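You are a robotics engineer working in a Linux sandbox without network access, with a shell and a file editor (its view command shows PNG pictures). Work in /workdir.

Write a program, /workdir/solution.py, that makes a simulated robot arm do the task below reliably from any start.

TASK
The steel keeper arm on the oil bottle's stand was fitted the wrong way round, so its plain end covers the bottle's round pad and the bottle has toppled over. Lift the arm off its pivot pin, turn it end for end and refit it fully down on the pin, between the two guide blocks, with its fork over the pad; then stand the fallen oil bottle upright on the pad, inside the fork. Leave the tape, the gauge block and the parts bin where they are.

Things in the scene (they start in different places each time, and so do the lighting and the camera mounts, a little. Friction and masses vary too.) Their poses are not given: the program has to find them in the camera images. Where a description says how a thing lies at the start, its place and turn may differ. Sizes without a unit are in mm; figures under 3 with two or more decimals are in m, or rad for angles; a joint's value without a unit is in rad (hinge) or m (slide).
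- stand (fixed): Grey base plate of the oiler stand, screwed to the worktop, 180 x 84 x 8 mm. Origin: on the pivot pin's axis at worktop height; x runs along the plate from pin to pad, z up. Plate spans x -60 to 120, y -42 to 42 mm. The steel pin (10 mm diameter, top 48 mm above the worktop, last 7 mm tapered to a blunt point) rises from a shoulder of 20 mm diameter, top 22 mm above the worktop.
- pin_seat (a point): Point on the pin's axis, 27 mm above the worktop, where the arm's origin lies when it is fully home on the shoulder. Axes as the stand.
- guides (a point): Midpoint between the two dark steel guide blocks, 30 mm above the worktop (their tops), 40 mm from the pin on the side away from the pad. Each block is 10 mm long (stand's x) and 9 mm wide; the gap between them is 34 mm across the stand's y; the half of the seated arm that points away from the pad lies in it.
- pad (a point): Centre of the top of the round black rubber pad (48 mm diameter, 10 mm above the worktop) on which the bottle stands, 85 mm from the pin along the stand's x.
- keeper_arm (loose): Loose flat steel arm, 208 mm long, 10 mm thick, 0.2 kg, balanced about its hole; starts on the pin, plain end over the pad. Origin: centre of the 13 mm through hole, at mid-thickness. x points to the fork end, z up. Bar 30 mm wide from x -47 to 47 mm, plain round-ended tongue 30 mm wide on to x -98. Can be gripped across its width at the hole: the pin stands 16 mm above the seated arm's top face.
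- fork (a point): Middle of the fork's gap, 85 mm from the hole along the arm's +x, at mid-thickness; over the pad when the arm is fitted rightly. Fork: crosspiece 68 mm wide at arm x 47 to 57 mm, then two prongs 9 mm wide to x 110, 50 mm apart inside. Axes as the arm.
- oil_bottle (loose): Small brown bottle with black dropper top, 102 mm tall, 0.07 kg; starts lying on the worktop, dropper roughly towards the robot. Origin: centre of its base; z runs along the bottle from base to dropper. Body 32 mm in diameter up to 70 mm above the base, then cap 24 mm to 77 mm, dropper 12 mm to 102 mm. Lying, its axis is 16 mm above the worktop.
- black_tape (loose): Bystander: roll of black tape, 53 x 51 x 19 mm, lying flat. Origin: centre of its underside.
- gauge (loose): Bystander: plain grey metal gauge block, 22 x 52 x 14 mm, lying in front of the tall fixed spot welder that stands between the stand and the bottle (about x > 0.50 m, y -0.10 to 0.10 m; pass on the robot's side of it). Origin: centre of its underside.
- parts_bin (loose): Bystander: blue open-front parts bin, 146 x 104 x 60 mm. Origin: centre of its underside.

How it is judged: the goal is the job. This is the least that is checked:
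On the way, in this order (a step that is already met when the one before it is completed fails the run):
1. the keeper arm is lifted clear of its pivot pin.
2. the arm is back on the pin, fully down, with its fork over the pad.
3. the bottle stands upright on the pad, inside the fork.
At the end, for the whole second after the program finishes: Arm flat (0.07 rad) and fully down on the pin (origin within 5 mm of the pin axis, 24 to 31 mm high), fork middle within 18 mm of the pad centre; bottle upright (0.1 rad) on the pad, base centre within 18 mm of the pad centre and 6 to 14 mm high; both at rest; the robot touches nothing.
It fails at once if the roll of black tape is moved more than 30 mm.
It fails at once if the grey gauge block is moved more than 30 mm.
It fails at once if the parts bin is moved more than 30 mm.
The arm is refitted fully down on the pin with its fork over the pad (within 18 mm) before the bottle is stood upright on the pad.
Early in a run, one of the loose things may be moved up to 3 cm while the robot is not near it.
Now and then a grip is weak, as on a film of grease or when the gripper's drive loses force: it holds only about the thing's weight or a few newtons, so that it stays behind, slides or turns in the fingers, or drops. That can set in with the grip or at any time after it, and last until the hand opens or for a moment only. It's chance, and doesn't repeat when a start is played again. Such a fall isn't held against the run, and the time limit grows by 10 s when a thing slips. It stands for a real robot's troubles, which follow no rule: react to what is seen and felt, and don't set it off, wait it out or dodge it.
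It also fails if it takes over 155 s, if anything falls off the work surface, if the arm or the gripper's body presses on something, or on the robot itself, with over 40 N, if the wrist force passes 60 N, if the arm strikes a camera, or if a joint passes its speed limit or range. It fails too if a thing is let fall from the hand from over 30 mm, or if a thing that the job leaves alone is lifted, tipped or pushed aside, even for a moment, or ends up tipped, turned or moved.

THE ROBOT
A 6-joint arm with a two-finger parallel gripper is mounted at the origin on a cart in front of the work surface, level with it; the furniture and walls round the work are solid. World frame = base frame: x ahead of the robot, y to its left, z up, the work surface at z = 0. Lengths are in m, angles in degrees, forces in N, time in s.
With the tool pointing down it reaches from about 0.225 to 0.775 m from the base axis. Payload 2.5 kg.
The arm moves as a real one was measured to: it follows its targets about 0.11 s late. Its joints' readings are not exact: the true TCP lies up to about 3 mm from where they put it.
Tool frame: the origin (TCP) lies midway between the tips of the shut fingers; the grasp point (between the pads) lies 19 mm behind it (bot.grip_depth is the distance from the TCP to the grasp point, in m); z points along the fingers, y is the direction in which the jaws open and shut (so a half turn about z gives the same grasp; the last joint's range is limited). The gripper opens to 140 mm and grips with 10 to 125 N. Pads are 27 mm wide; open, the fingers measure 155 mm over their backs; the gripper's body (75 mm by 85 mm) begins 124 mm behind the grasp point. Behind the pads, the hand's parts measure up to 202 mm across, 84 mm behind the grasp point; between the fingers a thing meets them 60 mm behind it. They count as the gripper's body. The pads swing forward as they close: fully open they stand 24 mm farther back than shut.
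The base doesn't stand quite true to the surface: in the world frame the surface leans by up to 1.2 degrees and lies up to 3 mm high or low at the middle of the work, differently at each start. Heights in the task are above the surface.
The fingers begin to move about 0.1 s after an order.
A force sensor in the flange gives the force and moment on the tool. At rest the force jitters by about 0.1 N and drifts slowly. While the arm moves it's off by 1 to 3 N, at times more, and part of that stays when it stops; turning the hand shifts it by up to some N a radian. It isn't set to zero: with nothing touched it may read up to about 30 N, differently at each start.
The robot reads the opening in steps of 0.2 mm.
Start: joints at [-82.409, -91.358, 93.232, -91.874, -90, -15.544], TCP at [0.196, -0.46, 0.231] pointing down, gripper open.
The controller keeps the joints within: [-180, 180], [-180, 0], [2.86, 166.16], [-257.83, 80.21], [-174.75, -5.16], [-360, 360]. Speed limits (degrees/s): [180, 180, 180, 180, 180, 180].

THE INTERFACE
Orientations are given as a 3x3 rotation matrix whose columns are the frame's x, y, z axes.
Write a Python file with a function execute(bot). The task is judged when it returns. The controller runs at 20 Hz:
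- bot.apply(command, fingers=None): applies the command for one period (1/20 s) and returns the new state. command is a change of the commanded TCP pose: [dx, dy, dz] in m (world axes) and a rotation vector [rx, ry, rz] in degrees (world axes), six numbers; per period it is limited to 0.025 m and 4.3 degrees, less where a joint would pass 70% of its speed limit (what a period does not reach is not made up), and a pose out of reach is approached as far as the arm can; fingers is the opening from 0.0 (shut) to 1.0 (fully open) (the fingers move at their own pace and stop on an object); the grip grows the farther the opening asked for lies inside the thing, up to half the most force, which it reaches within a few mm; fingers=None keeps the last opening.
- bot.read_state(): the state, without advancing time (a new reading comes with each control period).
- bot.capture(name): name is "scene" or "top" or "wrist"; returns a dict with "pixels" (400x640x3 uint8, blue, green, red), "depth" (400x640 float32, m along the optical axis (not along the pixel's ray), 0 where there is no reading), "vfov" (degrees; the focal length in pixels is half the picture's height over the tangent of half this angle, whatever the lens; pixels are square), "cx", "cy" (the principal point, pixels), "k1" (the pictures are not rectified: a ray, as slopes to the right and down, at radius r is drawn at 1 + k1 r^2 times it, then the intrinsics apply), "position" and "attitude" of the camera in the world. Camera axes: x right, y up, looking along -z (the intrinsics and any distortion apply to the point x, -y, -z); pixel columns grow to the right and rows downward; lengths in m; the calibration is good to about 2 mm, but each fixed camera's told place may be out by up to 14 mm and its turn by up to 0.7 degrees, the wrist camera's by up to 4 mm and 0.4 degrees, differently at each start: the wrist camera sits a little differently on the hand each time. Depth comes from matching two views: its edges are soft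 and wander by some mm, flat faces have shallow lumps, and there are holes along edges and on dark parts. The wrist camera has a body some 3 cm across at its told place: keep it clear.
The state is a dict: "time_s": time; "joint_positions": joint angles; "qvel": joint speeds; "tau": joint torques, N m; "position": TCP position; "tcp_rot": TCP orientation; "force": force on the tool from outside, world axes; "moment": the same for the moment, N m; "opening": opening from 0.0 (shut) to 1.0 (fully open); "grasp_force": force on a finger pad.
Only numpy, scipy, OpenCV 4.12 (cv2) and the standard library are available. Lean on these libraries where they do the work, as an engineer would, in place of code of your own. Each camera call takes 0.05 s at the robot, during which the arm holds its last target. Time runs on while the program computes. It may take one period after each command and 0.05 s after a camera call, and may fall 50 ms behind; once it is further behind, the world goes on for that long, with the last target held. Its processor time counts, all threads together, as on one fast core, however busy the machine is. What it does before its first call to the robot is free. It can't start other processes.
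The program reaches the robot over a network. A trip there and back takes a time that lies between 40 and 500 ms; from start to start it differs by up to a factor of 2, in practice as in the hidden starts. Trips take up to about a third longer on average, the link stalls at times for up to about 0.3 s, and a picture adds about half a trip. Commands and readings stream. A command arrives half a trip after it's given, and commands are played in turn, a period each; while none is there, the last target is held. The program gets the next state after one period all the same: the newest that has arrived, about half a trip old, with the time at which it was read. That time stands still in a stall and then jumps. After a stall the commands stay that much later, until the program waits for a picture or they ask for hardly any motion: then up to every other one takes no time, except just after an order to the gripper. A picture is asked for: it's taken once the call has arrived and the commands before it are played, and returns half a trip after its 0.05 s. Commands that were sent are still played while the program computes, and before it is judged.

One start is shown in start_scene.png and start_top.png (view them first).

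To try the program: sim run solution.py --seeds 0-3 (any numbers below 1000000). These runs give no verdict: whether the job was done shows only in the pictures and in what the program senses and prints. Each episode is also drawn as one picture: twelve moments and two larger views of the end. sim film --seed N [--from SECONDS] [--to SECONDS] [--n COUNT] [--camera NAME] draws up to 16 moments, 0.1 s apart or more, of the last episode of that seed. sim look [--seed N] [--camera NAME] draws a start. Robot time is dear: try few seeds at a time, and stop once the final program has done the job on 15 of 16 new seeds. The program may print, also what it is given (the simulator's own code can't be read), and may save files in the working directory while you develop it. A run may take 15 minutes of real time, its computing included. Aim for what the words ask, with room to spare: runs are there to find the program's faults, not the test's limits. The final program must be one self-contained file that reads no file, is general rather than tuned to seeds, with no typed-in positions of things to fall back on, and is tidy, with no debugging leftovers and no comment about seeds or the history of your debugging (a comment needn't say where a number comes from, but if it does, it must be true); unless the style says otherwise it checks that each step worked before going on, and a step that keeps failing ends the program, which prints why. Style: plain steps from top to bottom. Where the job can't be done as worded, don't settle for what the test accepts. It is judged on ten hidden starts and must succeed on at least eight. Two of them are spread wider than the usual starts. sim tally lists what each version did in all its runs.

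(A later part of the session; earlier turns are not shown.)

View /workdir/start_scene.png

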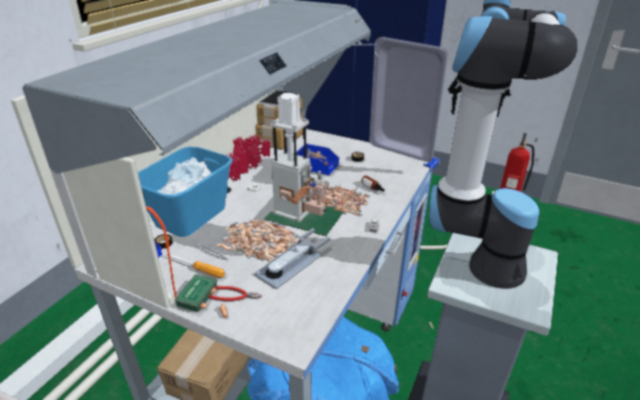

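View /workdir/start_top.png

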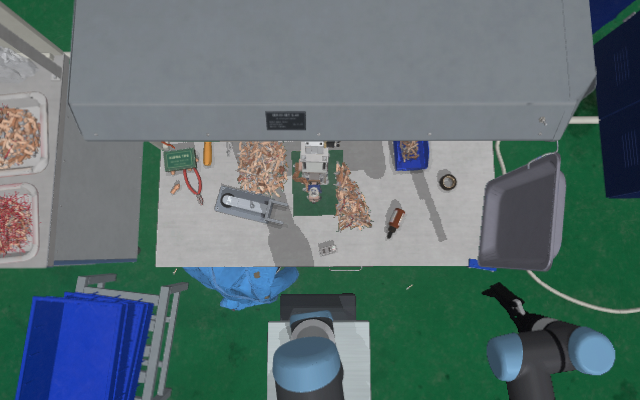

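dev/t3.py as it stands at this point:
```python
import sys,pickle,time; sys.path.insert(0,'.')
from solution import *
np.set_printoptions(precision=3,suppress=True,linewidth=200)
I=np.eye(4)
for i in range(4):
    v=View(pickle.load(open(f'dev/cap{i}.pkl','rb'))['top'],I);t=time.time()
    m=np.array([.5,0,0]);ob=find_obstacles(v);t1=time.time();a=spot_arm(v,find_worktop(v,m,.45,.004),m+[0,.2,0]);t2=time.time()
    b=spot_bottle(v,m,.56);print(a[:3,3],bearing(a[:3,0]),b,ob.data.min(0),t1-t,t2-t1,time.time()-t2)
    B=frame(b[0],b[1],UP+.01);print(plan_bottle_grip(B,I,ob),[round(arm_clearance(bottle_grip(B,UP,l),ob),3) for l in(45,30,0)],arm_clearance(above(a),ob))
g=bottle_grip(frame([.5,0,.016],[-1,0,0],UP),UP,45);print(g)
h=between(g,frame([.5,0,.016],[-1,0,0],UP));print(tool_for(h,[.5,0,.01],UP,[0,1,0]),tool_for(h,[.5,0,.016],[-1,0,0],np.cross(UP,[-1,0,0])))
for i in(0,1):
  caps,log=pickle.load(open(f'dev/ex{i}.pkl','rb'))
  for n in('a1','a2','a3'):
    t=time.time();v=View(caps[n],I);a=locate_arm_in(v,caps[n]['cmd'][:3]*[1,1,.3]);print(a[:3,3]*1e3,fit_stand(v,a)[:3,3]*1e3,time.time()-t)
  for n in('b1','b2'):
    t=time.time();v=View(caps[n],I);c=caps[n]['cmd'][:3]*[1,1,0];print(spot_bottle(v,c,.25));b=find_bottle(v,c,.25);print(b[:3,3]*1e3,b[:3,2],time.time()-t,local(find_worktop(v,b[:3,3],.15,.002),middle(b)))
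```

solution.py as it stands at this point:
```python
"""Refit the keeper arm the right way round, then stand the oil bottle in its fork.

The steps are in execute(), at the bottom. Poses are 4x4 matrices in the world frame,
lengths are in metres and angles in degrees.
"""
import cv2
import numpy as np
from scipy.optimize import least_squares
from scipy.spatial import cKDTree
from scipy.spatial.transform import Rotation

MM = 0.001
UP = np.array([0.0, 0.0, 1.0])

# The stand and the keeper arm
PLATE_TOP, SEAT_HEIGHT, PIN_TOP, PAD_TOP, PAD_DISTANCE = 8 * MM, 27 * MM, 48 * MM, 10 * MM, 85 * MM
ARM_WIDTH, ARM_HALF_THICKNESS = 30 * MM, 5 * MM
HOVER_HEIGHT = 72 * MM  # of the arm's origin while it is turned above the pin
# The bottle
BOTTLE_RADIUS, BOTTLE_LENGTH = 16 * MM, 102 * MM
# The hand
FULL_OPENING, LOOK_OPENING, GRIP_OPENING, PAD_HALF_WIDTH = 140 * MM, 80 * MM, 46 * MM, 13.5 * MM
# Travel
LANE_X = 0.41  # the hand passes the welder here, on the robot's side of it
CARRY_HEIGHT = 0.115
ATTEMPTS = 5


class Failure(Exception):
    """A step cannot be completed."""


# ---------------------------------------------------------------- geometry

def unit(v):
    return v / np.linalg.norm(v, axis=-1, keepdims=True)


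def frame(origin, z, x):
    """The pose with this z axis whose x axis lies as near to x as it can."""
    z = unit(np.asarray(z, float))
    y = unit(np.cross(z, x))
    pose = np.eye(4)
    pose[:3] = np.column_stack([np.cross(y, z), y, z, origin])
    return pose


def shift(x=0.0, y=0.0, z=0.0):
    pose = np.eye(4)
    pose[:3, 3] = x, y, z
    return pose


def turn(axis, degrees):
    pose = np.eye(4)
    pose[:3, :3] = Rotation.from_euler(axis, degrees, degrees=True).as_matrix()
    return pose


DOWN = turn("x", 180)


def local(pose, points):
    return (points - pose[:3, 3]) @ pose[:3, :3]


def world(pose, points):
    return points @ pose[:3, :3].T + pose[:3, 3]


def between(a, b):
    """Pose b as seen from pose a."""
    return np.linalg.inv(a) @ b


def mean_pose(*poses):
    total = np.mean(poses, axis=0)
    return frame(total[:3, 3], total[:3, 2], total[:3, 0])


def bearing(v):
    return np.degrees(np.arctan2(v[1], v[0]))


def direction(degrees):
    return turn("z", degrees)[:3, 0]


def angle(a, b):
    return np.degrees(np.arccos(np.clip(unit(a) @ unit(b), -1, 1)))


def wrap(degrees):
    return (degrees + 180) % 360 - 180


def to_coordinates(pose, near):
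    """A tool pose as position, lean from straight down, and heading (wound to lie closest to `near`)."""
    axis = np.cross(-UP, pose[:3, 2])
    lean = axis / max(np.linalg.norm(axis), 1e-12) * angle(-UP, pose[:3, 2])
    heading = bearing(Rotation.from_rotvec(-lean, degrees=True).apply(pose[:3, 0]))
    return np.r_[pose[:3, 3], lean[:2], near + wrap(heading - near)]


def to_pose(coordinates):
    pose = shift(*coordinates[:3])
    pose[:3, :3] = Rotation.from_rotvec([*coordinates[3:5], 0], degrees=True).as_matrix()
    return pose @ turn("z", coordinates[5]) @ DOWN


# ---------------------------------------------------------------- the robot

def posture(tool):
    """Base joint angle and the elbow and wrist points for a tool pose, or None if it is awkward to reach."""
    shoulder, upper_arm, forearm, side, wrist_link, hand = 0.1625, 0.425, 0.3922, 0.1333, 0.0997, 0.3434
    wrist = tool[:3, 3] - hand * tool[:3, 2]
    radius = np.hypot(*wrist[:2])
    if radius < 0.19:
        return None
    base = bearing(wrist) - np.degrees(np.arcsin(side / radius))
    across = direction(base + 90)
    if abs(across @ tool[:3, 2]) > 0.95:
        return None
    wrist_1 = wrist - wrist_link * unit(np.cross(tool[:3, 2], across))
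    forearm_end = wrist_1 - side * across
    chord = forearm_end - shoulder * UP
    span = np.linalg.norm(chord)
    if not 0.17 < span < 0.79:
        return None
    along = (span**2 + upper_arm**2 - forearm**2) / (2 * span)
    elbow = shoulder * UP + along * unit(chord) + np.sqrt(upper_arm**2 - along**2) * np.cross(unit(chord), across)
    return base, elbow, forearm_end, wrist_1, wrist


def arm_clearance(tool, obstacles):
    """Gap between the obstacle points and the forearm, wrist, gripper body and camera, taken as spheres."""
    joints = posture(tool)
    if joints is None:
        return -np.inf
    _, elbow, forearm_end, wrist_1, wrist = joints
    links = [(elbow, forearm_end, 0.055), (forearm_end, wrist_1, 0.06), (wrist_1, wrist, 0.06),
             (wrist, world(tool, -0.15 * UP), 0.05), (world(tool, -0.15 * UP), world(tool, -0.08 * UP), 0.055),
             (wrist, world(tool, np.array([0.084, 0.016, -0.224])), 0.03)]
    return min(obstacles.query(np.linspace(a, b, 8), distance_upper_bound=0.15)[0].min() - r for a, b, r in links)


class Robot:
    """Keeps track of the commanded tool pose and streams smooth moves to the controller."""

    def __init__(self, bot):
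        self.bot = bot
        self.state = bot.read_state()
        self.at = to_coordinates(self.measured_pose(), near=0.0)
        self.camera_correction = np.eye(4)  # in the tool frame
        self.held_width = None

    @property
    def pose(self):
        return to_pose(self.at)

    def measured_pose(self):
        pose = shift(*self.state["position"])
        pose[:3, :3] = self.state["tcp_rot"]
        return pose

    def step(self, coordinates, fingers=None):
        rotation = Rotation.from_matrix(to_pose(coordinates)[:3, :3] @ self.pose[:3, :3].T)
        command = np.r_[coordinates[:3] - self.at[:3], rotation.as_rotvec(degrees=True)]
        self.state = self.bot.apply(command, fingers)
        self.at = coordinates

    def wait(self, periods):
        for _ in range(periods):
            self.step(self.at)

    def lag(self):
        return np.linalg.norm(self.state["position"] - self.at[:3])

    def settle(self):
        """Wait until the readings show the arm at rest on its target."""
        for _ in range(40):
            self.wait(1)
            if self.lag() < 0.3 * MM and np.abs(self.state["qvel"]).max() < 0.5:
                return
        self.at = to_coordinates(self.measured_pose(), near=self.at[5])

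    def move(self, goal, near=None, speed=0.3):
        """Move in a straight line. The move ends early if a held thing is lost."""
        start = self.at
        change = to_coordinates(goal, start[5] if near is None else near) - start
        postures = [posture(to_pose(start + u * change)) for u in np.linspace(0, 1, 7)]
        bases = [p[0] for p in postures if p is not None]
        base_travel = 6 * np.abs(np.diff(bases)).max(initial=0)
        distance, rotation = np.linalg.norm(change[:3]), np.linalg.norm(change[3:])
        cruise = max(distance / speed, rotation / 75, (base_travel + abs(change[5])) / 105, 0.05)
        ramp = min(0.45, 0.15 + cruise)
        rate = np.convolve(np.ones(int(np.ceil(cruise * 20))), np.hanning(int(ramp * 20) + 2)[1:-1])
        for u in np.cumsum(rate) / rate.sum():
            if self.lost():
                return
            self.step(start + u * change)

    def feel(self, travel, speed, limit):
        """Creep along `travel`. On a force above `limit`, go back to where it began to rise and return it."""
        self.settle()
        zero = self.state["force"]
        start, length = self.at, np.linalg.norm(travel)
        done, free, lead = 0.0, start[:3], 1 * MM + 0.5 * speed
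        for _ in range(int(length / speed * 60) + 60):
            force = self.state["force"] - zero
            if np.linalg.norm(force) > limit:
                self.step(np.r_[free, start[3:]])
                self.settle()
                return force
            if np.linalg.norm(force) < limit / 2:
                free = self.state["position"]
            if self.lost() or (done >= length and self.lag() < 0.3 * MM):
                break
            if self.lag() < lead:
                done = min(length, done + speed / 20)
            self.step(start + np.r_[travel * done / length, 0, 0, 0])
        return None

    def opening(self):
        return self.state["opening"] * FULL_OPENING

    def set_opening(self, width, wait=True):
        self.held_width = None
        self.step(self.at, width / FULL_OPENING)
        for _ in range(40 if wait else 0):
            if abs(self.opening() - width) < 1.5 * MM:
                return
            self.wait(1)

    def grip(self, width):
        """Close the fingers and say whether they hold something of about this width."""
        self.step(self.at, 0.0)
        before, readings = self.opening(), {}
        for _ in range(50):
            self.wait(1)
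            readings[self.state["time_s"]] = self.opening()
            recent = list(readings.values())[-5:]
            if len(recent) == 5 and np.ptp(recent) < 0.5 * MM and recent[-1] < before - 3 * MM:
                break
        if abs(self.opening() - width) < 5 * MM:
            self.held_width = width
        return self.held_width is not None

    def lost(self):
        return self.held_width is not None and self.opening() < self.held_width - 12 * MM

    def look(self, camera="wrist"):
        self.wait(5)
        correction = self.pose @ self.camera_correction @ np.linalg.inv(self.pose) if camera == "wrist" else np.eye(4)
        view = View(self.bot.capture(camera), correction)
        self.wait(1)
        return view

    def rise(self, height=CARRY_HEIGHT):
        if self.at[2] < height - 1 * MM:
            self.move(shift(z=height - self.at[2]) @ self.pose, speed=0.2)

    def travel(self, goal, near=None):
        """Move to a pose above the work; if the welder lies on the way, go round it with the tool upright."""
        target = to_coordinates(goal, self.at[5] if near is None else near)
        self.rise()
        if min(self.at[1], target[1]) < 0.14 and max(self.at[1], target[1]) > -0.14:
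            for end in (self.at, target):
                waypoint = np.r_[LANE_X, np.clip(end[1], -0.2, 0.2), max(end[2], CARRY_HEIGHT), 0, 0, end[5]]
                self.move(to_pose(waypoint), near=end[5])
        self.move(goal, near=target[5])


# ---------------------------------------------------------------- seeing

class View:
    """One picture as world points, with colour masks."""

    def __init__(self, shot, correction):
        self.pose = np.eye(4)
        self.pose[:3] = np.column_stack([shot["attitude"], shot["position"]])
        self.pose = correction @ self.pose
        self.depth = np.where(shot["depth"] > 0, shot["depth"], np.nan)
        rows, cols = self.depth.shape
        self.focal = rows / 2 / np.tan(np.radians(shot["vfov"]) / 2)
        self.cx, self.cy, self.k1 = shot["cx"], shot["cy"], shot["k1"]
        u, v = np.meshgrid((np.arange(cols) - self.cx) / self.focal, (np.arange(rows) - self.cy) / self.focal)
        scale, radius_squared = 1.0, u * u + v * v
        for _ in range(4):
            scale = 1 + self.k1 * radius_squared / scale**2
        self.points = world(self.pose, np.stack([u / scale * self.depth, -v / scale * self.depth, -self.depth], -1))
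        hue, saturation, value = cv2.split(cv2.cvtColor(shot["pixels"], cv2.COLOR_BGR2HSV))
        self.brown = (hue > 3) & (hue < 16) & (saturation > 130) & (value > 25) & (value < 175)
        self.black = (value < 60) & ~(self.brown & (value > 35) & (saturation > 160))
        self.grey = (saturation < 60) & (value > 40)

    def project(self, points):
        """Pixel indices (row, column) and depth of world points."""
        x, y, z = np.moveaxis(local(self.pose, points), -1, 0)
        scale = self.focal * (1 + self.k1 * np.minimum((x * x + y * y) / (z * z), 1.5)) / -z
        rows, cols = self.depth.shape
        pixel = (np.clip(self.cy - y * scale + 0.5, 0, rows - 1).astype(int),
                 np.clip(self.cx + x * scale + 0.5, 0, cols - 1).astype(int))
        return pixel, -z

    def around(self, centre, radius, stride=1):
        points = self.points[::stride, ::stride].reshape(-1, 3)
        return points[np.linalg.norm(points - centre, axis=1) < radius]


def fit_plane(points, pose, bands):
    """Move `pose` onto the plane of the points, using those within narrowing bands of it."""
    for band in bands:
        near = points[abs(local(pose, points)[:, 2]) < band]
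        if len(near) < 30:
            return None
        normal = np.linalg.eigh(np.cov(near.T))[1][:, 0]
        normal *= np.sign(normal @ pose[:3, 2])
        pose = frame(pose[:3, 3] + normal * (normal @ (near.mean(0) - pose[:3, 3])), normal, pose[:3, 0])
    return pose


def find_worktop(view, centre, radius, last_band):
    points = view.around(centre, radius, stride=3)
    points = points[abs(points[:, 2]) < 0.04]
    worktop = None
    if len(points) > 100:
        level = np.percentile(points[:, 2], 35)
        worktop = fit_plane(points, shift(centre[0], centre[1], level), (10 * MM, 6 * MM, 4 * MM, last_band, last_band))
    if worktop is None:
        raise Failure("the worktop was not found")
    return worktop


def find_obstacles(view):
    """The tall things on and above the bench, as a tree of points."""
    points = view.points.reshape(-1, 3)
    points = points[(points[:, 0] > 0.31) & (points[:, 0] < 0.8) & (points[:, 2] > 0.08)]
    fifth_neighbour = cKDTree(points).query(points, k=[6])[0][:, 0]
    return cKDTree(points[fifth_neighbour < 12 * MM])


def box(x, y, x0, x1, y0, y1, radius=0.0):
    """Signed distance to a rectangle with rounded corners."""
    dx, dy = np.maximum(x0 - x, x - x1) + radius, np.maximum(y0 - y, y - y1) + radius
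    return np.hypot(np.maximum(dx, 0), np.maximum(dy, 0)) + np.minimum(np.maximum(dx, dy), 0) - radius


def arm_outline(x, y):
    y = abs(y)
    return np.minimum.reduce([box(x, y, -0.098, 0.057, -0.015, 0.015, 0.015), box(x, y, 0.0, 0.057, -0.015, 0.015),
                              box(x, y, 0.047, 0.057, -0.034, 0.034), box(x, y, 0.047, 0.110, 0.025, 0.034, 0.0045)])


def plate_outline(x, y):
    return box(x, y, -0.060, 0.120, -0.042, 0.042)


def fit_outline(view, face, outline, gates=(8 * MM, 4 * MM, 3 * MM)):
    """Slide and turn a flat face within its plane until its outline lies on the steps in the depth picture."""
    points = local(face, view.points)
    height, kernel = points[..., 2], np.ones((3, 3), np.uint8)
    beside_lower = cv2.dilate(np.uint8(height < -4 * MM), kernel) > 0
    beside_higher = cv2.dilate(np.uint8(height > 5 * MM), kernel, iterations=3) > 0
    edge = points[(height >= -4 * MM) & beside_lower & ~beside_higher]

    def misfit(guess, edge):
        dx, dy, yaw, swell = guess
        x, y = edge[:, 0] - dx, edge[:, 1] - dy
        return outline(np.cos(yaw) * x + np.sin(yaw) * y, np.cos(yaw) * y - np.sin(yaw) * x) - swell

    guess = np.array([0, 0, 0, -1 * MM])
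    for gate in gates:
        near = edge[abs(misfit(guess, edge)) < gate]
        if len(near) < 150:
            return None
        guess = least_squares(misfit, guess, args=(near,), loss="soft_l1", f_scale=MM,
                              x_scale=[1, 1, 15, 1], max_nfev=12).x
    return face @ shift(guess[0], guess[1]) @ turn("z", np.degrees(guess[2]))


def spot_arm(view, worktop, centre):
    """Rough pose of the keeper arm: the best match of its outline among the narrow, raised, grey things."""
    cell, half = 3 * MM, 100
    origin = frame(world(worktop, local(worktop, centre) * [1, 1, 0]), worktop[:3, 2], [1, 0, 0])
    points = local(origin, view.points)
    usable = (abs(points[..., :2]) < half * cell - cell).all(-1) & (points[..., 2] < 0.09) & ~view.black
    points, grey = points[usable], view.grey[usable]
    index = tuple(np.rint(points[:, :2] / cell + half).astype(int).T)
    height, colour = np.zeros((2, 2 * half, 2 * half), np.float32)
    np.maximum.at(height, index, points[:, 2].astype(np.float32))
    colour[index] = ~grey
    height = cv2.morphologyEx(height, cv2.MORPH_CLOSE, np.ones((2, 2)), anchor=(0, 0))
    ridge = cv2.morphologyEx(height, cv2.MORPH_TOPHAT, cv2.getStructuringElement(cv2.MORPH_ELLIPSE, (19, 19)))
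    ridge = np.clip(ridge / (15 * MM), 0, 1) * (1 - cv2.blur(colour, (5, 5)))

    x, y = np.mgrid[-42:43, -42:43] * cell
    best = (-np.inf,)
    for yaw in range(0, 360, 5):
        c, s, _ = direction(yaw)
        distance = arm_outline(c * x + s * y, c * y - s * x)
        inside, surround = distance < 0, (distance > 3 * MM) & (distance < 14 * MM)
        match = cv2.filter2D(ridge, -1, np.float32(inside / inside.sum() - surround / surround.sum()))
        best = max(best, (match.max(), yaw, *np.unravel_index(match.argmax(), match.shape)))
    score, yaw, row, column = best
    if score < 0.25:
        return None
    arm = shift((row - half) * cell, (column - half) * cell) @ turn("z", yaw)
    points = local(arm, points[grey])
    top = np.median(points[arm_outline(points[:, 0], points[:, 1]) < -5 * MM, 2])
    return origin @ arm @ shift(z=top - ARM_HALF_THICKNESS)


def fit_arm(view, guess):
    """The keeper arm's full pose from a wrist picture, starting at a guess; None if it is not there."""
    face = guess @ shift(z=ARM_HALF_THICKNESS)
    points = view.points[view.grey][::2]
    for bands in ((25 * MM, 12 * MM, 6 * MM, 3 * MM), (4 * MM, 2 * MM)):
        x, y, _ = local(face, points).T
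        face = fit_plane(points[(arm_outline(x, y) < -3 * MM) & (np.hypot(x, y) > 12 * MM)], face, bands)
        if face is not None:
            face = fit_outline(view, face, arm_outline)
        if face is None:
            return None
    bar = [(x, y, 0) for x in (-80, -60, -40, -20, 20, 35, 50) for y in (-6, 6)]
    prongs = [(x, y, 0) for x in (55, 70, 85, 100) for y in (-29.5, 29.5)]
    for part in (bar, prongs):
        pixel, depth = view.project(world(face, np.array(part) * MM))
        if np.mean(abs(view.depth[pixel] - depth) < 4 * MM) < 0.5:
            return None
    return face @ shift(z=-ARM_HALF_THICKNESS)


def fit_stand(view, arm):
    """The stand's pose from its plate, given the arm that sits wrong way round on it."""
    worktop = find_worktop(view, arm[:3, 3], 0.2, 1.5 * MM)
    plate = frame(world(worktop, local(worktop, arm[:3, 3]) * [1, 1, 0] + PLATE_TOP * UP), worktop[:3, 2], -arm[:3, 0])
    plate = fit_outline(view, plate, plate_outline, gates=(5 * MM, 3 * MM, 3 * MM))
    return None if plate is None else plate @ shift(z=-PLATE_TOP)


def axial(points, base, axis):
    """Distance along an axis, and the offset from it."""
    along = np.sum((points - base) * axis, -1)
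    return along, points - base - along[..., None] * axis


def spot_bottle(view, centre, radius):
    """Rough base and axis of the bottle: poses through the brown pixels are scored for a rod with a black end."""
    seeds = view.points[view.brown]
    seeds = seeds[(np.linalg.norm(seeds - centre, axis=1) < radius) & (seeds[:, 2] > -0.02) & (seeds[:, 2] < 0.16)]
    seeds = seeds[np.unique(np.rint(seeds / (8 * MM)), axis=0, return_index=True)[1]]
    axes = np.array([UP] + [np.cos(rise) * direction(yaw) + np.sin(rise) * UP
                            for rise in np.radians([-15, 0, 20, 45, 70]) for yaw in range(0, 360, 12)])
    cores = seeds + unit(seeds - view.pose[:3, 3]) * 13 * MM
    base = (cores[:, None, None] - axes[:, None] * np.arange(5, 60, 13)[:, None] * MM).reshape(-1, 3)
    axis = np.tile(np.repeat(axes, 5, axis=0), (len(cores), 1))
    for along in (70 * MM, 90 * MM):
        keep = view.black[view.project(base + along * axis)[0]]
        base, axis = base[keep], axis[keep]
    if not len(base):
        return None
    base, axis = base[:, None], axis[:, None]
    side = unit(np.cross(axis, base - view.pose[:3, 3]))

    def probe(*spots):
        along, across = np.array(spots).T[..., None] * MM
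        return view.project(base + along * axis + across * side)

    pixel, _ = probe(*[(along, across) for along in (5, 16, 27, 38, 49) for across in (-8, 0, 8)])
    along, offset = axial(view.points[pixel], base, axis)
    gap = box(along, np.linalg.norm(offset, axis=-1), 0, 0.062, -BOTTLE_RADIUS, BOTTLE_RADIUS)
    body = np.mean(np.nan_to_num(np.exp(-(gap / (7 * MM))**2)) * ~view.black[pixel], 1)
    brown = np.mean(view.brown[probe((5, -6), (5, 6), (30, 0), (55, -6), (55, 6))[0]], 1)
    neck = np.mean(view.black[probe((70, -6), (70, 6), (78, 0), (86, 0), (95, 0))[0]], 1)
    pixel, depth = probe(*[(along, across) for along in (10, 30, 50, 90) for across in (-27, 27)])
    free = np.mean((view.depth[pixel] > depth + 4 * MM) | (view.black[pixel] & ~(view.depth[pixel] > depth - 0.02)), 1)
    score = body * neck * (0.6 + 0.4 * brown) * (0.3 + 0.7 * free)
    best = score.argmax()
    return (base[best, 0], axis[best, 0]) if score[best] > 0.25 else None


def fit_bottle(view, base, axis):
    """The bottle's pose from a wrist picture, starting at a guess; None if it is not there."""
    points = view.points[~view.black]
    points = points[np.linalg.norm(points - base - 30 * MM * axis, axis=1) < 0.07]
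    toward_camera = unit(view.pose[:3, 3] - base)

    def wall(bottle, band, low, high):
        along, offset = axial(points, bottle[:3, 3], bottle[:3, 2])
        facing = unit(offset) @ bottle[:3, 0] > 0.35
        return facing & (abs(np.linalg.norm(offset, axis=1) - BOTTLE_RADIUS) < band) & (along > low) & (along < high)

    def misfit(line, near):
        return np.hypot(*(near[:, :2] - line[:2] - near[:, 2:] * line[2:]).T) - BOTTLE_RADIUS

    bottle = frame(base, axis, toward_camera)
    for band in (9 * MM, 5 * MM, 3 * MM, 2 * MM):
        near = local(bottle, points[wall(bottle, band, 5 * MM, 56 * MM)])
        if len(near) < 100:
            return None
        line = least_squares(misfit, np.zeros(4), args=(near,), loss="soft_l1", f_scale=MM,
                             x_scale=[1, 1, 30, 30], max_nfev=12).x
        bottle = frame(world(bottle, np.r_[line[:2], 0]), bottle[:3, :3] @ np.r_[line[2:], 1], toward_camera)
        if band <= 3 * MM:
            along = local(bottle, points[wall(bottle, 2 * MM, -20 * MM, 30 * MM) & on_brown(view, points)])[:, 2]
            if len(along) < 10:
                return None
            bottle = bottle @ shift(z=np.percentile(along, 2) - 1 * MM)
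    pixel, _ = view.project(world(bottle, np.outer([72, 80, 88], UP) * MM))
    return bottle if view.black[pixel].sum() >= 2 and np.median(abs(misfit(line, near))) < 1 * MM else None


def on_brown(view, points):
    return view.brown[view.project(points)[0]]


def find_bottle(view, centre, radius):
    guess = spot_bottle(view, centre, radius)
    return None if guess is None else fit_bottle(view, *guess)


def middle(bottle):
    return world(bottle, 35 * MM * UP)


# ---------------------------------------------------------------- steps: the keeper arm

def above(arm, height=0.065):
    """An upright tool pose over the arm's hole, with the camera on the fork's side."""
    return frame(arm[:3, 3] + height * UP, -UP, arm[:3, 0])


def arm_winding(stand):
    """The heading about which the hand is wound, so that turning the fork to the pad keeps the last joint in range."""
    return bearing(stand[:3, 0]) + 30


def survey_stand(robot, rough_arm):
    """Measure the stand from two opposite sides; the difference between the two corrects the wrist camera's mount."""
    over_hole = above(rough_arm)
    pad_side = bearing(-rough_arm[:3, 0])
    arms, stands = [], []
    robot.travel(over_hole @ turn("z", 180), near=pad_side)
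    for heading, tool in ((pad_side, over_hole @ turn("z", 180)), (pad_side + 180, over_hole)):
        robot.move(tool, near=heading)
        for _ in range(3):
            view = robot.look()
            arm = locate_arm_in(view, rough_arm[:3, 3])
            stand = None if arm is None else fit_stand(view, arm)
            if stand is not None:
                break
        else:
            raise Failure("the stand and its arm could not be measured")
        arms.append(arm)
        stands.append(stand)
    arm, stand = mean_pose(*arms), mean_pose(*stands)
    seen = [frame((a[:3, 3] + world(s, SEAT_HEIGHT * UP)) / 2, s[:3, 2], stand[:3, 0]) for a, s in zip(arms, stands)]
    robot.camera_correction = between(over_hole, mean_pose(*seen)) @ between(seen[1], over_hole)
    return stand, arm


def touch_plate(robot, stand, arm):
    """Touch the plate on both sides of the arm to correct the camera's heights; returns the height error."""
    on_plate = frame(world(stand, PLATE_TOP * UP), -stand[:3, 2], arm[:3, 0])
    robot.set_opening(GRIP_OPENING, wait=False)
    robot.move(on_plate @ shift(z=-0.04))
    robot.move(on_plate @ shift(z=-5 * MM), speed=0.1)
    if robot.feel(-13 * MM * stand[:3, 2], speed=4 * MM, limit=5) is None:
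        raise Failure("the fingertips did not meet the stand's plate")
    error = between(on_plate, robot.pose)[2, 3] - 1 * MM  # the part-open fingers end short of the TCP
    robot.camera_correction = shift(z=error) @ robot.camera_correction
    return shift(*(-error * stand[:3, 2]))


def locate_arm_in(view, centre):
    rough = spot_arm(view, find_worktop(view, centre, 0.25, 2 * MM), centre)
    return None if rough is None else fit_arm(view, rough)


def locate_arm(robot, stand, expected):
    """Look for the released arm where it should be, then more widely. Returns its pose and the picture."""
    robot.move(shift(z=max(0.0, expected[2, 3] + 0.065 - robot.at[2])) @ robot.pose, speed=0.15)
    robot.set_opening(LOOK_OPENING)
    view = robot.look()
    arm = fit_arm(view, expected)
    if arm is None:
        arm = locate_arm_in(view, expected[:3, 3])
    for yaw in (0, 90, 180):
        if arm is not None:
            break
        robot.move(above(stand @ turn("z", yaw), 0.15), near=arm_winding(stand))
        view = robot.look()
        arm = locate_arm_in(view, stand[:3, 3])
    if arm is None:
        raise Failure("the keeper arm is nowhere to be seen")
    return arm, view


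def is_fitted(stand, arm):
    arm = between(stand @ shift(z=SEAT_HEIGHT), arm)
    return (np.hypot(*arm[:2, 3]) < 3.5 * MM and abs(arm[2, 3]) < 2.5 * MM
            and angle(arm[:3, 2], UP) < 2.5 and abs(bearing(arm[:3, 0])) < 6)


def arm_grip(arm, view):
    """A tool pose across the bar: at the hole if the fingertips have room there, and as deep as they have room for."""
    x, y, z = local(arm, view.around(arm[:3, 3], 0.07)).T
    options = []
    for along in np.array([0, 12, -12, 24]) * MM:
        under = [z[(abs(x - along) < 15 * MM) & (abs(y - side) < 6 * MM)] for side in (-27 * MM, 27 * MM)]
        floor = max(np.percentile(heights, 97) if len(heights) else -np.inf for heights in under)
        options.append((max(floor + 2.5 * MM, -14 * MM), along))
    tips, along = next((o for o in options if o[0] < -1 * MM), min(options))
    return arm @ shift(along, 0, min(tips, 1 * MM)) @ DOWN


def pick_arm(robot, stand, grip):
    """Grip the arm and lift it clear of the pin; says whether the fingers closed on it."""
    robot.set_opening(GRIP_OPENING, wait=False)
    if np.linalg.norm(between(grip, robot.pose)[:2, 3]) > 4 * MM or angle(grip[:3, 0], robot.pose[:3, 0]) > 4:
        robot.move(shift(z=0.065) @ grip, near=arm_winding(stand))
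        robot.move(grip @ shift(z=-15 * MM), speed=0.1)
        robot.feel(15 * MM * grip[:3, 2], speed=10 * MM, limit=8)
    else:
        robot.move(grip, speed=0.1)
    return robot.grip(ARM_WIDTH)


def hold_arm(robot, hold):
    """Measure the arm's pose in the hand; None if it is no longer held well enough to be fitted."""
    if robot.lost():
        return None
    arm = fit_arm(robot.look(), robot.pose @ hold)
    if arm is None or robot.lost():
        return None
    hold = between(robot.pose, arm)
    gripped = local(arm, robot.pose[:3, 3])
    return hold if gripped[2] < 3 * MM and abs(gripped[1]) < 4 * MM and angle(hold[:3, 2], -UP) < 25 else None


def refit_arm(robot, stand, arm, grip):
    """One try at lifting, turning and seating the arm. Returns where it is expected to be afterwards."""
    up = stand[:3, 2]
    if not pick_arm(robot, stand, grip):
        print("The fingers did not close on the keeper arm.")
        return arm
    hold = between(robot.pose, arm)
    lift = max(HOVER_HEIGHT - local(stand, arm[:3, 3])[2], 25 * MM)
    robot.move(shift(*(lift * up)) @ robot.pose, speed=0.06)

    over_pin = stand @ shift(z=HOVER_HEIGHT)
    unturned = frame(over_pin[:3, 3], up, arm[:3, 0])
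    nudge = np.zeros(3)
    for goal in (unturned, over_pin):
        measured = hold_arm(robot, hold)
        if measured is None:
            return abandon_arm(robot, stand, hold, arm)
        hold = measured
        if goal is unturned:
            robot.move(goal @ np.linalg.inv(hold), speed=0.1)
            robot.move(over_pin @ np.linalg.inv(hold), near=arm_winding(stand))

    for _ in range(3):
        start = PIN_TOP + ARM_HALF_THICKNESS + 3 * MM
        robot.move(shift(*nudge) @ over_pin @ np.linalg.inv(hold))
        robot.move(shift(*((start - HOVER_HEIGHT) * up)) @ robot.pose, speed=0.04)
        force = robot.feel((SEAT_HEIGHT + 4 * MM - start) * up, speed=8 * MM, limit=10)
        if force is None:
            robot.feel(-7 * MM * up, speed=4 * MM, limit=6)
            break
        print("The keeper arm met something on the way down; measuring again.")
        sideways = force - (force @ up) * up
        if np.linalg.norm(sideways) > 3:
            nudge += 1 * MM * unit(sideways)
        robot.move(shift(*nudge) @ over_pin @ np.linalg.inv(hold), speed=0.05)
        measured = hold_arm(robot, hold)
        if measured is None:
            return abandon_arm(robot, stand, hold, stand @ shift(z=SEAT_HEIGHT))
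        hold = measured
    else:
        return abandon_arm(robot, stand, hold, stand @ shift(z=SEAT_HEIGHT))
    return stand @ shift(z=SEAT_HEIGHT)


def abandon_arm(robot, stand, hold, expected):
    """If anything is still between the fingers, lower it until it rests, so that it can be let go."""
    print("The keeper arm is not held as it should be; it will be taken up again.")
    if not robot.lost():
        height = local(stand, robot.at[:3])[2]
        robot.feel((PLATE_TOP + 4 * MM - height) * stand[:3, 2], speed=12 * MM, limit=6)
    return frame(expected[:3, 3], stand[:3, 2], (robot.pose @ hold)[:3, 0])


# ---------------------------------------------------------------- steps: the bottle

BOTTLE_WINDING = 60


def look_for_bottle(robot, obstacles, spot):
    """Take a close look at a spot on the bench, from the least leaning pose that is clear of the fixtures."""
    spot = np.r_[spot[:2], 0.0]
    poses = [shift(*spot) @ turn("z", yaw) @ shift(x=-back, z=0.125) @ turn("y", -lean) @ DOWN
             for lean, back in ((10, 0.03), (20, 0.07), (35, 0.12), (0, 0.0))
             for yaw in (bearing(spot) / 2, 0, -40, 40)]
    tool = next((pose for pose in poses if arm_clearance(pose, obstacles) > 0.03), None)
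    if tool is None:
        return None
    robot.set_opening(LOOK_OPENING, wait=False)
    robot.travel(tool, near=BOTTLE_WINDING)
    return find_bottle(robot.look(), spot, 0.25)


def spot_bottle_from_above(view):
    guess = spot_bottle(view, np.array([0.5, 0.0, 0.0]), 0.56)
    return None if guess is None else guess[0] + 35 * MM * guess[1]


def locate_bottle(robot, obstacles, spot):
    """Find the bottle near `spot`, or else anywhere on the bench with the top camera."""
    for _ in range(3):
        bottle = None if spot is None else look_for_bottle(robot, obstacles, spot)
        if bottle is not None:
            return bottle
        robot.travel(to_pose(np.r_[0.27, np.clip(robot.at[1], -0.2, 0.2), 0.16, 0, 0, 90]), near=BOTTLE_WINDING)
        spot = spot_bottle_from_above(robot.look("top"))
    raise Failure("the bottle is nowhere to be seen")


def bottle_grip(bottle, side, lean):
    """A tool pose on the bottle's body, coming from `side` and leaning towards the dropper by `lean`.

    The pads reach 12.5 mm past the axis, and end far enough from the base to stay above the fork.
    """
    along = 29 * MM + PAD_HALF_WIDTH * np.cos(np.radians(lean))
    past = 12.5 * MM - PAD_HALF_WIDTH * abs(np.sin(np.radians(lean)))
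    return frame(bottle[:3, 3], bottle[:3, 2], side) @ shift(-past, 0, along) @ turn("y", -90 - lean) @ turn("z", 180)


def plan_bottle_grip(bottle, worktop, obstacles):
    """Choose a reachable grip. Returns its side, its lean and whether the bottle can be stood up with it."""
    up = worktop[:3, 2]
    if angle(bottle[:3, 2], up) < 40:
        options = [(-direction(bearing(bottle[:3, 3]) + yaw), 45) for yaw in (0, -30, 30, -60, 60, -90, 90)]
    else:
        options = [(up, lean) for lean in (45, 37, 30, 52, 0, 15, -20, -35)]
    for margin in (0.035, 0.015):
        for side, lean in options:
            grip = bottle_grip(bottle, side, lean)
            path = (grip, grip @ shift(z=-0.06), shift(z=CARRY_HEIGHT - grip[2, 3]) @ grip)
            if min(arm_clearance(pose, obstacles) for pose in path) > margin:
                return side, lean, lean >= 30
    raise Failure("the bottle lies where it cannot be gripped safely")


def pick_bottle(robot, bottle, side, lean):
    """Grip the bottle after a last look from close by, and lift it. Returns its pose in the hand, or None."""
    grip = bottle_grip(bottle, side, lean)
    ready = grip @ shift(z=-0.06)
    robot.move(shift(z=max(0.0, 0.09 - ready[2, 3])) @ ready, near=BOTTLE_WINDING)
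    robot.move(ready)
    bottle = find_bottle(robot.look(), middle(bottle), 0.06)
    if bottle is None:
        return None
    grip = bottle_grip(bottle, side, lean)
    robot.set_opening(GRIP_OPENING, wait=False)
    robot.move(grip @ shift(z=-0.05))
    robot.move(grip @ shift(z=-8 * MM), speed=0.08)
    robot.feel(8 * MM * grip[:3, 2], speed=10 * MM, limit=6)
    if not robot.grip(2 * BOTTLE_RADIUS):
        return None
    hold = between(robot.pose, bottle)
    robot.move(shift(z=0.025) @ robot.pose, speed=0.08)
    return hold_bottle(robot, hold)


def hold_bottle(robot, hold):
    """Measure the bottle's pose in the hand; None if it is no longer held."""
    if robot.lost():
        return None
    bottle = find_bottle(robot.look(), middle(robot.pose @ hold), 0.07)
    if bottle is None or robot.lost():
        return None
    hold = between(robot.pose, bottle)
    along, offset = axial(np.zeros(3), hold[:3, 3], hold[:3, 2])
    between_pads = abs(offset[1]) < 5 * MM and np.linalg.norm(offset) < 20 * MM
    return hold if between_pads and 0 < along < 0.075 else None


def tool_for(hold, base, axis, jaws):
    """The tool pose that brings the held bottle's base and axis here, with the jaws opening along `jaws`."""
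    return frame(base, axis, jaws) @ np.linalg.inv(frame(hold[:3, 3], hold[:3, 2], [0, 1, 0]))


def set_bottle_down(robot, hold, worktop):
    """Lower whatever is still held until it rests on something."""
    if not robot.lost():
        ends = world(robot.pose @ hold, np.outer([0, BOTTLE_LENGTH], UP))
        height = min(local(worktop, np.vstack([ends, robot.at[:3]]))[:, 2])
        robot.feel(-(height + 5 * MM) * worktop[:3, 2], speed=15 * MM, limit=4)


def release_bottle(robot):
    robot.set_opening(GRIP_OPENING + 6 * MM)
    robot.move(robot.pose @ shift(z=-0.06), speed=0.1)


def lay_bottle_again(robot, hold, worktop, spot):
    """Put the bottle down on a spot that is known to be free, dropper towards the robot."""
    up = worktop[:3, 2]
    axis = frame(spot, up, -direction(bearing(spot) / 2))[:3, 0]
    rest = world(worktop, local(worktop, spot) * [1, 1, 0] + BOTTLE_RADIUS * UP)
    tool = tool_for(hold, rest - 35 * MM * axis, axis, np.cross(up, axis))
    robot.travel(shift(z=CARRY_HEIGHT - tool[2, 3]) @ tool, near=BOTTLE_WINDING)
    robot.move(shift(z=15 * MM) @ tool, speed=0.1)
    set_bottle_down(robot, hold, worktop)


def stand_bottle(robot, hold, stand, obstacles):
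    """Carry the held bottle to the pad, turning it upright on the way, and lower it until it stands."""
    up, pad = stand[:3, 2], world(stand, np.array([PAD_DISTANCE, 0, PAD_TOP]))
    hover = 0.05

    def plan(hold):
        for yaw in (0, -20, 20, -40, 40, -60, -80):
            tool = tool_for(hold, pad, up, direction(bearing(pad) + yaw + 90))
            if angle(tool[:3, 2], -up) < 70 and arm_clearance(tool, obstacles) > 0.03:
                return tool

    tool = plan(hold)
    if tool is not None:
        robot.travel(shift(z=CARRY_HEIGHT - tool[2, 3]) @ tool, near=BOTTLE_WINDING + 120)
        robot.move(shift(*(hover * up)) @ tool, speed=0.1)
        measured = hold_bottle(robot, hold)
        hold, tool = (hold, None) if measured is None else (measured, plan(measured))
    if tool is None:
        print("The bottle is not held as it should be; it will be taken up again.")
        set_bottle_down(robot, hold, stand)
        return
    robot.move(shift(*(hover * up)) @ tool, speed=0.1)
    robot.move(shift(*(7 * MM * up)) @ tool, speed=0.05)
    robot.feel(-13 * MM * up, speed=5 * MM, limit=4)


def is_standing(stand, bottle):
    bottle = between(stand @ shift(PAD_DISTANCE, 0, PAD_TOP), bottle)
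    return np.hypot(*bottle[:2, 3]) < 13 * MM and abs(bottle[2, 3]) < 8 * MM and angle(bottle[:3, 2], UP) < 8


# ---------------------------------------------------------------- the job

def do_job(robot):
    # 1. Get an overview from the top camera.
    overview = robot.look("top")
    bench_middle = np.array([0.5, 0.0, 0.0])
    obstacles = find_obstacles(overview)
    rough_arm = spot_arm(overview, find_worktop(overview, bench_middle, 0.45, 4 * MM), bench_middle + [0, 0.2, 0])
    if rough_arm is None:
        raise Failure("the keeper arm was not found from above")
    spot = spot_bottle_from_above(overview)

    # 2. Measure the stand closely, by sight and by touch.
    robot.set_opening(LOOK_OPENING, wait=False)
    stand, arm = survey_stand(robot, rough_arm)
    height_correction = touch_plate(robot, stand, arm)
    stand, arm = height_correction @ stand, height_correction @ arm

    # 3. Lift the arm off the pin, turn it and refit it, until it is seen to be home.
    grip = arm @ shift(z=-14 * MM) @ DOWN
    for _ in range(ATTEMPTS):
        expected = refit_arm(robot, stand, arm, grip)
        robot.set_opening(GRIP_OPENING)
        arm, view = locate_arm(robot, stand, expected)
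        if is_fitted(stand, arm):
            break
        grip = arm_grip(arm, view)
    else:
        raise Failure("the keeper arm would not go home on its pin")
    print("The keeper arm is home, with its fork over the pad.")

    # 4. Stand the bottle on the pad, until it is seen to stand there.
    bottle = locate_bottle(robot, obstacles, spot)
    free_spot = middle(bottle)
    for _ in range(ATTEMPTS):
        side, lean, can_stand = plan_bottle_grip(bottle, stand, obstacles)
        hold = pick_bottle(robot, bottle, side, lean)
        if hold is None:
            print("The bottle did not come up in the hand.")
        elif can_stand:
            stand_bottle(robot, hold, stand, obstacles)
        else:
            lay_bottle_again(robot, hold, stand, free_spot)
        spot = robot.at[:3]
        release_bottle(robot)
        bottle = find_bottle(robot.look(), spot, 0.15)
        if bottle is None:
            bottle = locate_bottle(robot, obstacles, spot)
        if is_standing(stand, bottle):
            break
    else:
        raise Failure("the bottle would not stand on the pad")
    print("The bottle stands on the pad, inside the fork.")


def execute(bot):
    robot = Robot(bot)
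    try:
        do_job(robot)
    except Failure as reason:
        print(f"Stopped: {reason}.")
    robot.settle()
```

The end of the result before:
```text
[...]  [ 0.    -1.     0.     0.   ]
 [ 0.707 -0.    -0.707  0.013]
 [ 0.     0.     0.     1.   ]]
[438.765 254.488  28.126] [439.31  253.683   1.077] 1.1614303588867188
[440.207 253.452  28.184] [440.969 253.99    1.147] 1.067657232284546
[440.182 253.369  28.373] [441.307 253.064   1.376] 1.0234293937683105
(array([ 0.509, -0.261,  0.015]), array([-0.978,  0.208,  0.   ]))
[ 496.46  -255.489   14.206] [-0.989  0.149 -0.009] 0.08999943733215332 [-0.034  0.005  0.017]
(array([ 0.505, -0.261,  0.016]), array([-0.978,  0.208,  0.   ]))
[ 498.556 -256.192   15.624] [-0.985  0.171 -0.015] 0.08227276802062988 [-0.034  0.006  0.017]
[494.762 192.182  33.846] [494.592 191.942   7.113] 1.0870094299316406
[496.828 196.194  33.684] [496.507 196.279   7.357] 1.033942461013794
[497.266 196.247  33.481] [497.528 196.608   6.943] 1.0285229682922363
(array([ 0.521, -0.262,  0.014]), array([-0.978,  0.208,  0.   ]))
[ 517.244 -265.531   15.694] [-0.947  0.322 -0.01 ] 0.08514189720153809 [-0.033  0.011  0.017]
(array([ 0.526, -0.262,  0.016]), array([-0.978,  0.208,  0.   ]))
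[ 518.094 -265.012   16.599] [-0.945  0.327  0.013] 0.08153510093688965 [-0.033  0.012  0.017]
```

```bash
cd /workdir; python3 - <<'E'
s=open('solution.py').read()
a=s.index('def spot_arm'); 
s=s[:a]+'''def arm_template(yaw):
    """Spectrum of a filter that rewards a ridge within the arm's outline and penalises one just outside it."""
    x, y = np.meshgrid(*[fft.fftfreq(MAP_SIZE) * MAP_SIZE * MAP_CELL] * 2, indexing="ij")
    c, s, _ = direction(yaw)
    distance = arm_outline(c * x + s * y, c * y - s * x)
    inside, surround = distance < 0, (distance > 3 * MM) & (distance < 14 * MM)
    return fft.rfft2(np.float32(inside / inside.sum() - surround / surround.sum())).conj()


MAP_SIZE, MAP_CELL, YAW_STEP = 200, 3 * MM, 5
ARM_TEMPLATES = np.array([arm_template(yaw) for yaw in range(0, 360, YAW_STEP)])


'''+s[a:]
s=s.replace("cell, half = 3 * MM, 100","cell, half = MAP_CELL, MAP_SIZE // 2").replace("(2, 2 * half, 2 * half)","(2, MAP_SIZE, MAP_SIZE)")
a=s.index("    x, y = np.mgrid[-42");b=s.index("    points = local(arm, points[grey])")
s=s[:a]+'''    match = fft.irfft2(fft.rfft2(ridge) * ARM_TEMPLATES)
    if match.max() < 0.25:
        return None
    yaw, row, column = np.unravel_index(match.argmax(), match.shape)
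    arm = shift((row - half) * cell, (column - half) * cell) @ turn("z", yaw * YAW_STEP)
'''+s[b:]
s=s.replace("from scipy.optimize","from scipy import fft\nfrom scipy.optimize")
s=s.replace("cv2.morphologyEx(height, cv2.MORPH_CLOSE, np.ones((2, 2)), anchor=(0, 0))","cv2.morphologyEx(height, cv2.MORPH_CLOSE, np.ones((3, 3)))")
open('solution.py','w').write(s)
E
OMP_NUM_THREADS=1 python3 dev/t3.py | grep -v array; cat solution.py dev/wrap.py > dev/run.py; sim run dev/run.py --seeds 0
```

```text
[[ 0.707  0.     0.707  0.461]
 [ 0.    -1.     0.     0.   ]
 [ 0.707  0.    -0.707  0.013]
 [ 0.     0.     0.     1.   ]]
[[-0.707  0.     0.707  0.503]
 [-0.     1.    -0.    -0.   ]
 [-0.707 -0.    -0.707  0.049]
 [ 0.     0.     0.     1.   ]] [[ 0.707  0.     0.707  0.461]
 [ 0.    -1.     0.     0.   ]
 [ 0.707 -0.    -0.707  0.013]
 [ 0.     0.     0.     1.   ]]
[438.764 254.487  28.123] [439.31  253.683   1.077] 0.3560504913330078
[440.206 253.452  28.185] [440.969 253.99    1.147] 0.18984174728393555
[440.177 253.356  28.378] [441.307 253.064   1.376] 0.18145251274108887
[ 496.46  -255.489   14.206] [-0.989  0.149 -0.009] 0.09045577049255371 [-0.034  0.005  0.017]
[ 498.556 -256.192   15.624] [-0.985  0.171 -0.015] 0.08269762992858887 [-0.034  0.006  0.017]
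[494.762 192.182  33.846] [494.592 191.942   7.113] 0.23254084587097168
[496.827 196.191  33.684] [496.507 196.279   7.357] 0.20387887954711914
[497.265 196.247  33.481] [497.528 196.608   6.943] 0.21547341346740723
[ 517.244 -265.531   15.694] [-0.947  0.322 -0.01 ] 0.13413405418395996 [-0.033  0.011  0.017]
[ 518.094 -265.012   16.599] [-0.945  0.327  0.013] 0.08573794364929199 [-0.033  0.012  0.017]
seed 0: ran (126.86 s, 0.62 s of it while the program computed)
  peaks (forces smoothed over 0.04 s; joint_speed as a share of its limit): {'wrist_N': 53.92, 'joint_speed': 0.68}
  printed:
    The keeper arm is home, with its fork over the pad.
    Stopped: the bottle would not stand on the pad.
    rec 0
    0.7 spot_bottle_from_above [ 0.48 -0.24  0.02] 
    10.5 survey_stand <[495.52 194.06   7.04] x60.0 z[-0.32 -0.34 57.3 ]> <[495.88 194.14  33.78] x-119.2 z[-0.16 -0.47 57.3 ]> <[ 2.25 -0.78  0.14] x-0.0 z[ 0.06  0.53 57.3 ]>
    14.8 feel [-2.23 -1.52  6.89] went 7.0 of 13.0
    14.8 touch_plate <[ 0.01  0.01 -1.05] x0.0 z[ 0.   0.  57.3]> 
    16.0 grip True 27.1 62.3
    18.2 hold_arm <[  0.26  -0.04 -13.4 ] x-0.0 z[  0.02  -0.27 -57.3 ]> 
    22.1 hold_arm <[ -0.13  -0.24 -13.43] x-0.1 z[  0.11  -0.18 -57.3 ]> 
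    27.9 feel None went 25.0 of 25.0
    30.7 feel [-2.01  0.24  9.36] went 4.3 of 7.0
    30.7 refit_arm <[495.38 193.9   32.99] x60.0 z[-0.32 -0.34 57.3 ]> 
    34.0 locate_arm <[495.3  193.53  32.49] x60.0 z[-0.21 -0.45 57.3 ]>  
    34.0 is_fitted True <[-0.37 -0.13 26.5 ] x0.0 z[-0.04 -0.15 57.3 ]>
    38.1 locate_bottle <[ 521.5  -265.23   17.11] x61.9 z[-54.49  17.71   0.26]> 
    38.1 plan_bottle_grip [-0.01 -0.01  1.  ] 45 True 
    43.4 feel None went 8.0 of 8.0
    44.3 grip True 28.1 63.4
    45.9 hold_bottle <[30.11 -0.31 26.65] x2.1 z[-40.5    0.2  -40.54]> 
    45.9 pick_bottle <[30.11 -0.31 26.65] x2.1 z[-40.5    0.2  -40.54]> 
    53.5 hold_bottle <[30.21 -0.06 26.02] x5.4 z[-40.51  -0.18 -40.53]> 
    58.0 feel [-1.7  -0.43  5.22] went 5.2 of 13.0
    58.0 stand_bottle None 
    60.6 is_standing False <[-0.81 -0.06 11.17] x145.8 z[ 0.93  0.65 57.29]>
    60.6 plan_bottle_grip [-0.9  -0.44 -0.  ] 45 True 
    65.2 feel None went 8.0 of 8.0
    66.0 grip True 27.4 63.0
    67.7 hold_bottle <[35.59  0.34 31.65] x5.3 z[-40.28  -0.54 -40.75]> 
    67.7 pick_bottle <[35.59  0.34 31.65] x5.3 z[-40.28  -0.54 -40.75]> 
    69.3 hold_bottle <[35.04  0.8  30.86] x5.1 z[-40.41  -1.27 -40.61]> 
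    73.7 feel [-0.19 -0.01  4.42] went 4.6 of 13.0
    73.7 stand_bottle None 
    76.3 is_standing False <[-0.41  0.47 10.32] x142.1 z[-0.46 -0.95 57.29]>
    76.3 plan_bottle_grip [-0.9  -0.45 -0.  ] 45 True 
    81.2 feel None went 8.0 of 8.0
    82.0 grip True 27.6 63.0
    83.6 hold_bottle <[34.93  0.1  31.74] x5.4 z[-39.71  -0.33 -41.31]> 
    83.6 pick_bottle <[34.93  0.1  31.74] x5.4 z[-39.71  -0.33 -41.31]> 
    85.4 hold_bottle <[34.49  0.52 31.44] x6.0 z[-39.73  -0.98 -41.28]> 
    90.0 feel [-0.99 -0.03  4.76] went 4.8 of 13.0
    90.0 stand_bottle None 
    92.9 is_standing False <[-0.95  0.27 10.49] x142.7 z[ 0.64 -0.41 57.29]>
    92.9 plan_bottle_grip [-0.9  -0.44 -0.  ] 45 True 
    97.4 feel None went 8.0 of 8.0
    98.3 grip True 27.6 63.0
    100.1 hold_bottle <[36.29  0.32 33.32] x5.8 z[-39.74  -0.48 -41.28]> 
    100.1 pick_bottle <[36.29  0.32 33.32] x5.8 z[-39.74  -0.48 -41.28]> 
    101.8 hold_bottle <[35.77  0.52 32.9 ] x6.3 z[-39.65  -1.02 -41.35]> 
    106.3 feel [-0.88 -0.55  4.37] went 4.9 of 13.0
    106.3 stand_bottle None 
    109.0 is_standing False <[-0.77 -0.3   9.46] x143.4 z[ 0.63  0.65 57.29]>
    109.0 plan_bottle_grip [-0.9  -0.44 -0.  ] 45 True 
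    113.5 feel None went 8.0 of 8.0
    114.4 grip True 27.4 62.9
    116.1 hold_bottle <[35.87  1.05 32.56] x6.3 z[-39.86  -1.71 -41.13]> 
    116.1 pick_bottle <[35.87  1.05 32.56] x6.3 z[-39.86  -1.71 -41.13]> 
    117.9 hold_bottle <[36.02  1.46 32.29] x7.3 z[-40.19  -2.18 -40.78]> 
    122.5 feel [-0.81  0.16  5.1 ] went 5.2 of 13.0
    122.5 stand_bottle None 
    125.0 is_standing False <[-0.71  0.56  9.81] x141.9 z[ 0.79 -1.13 57.28]>
seed 0 drawn, picture: /workdir/pics/film_7_0.png
1 run
```

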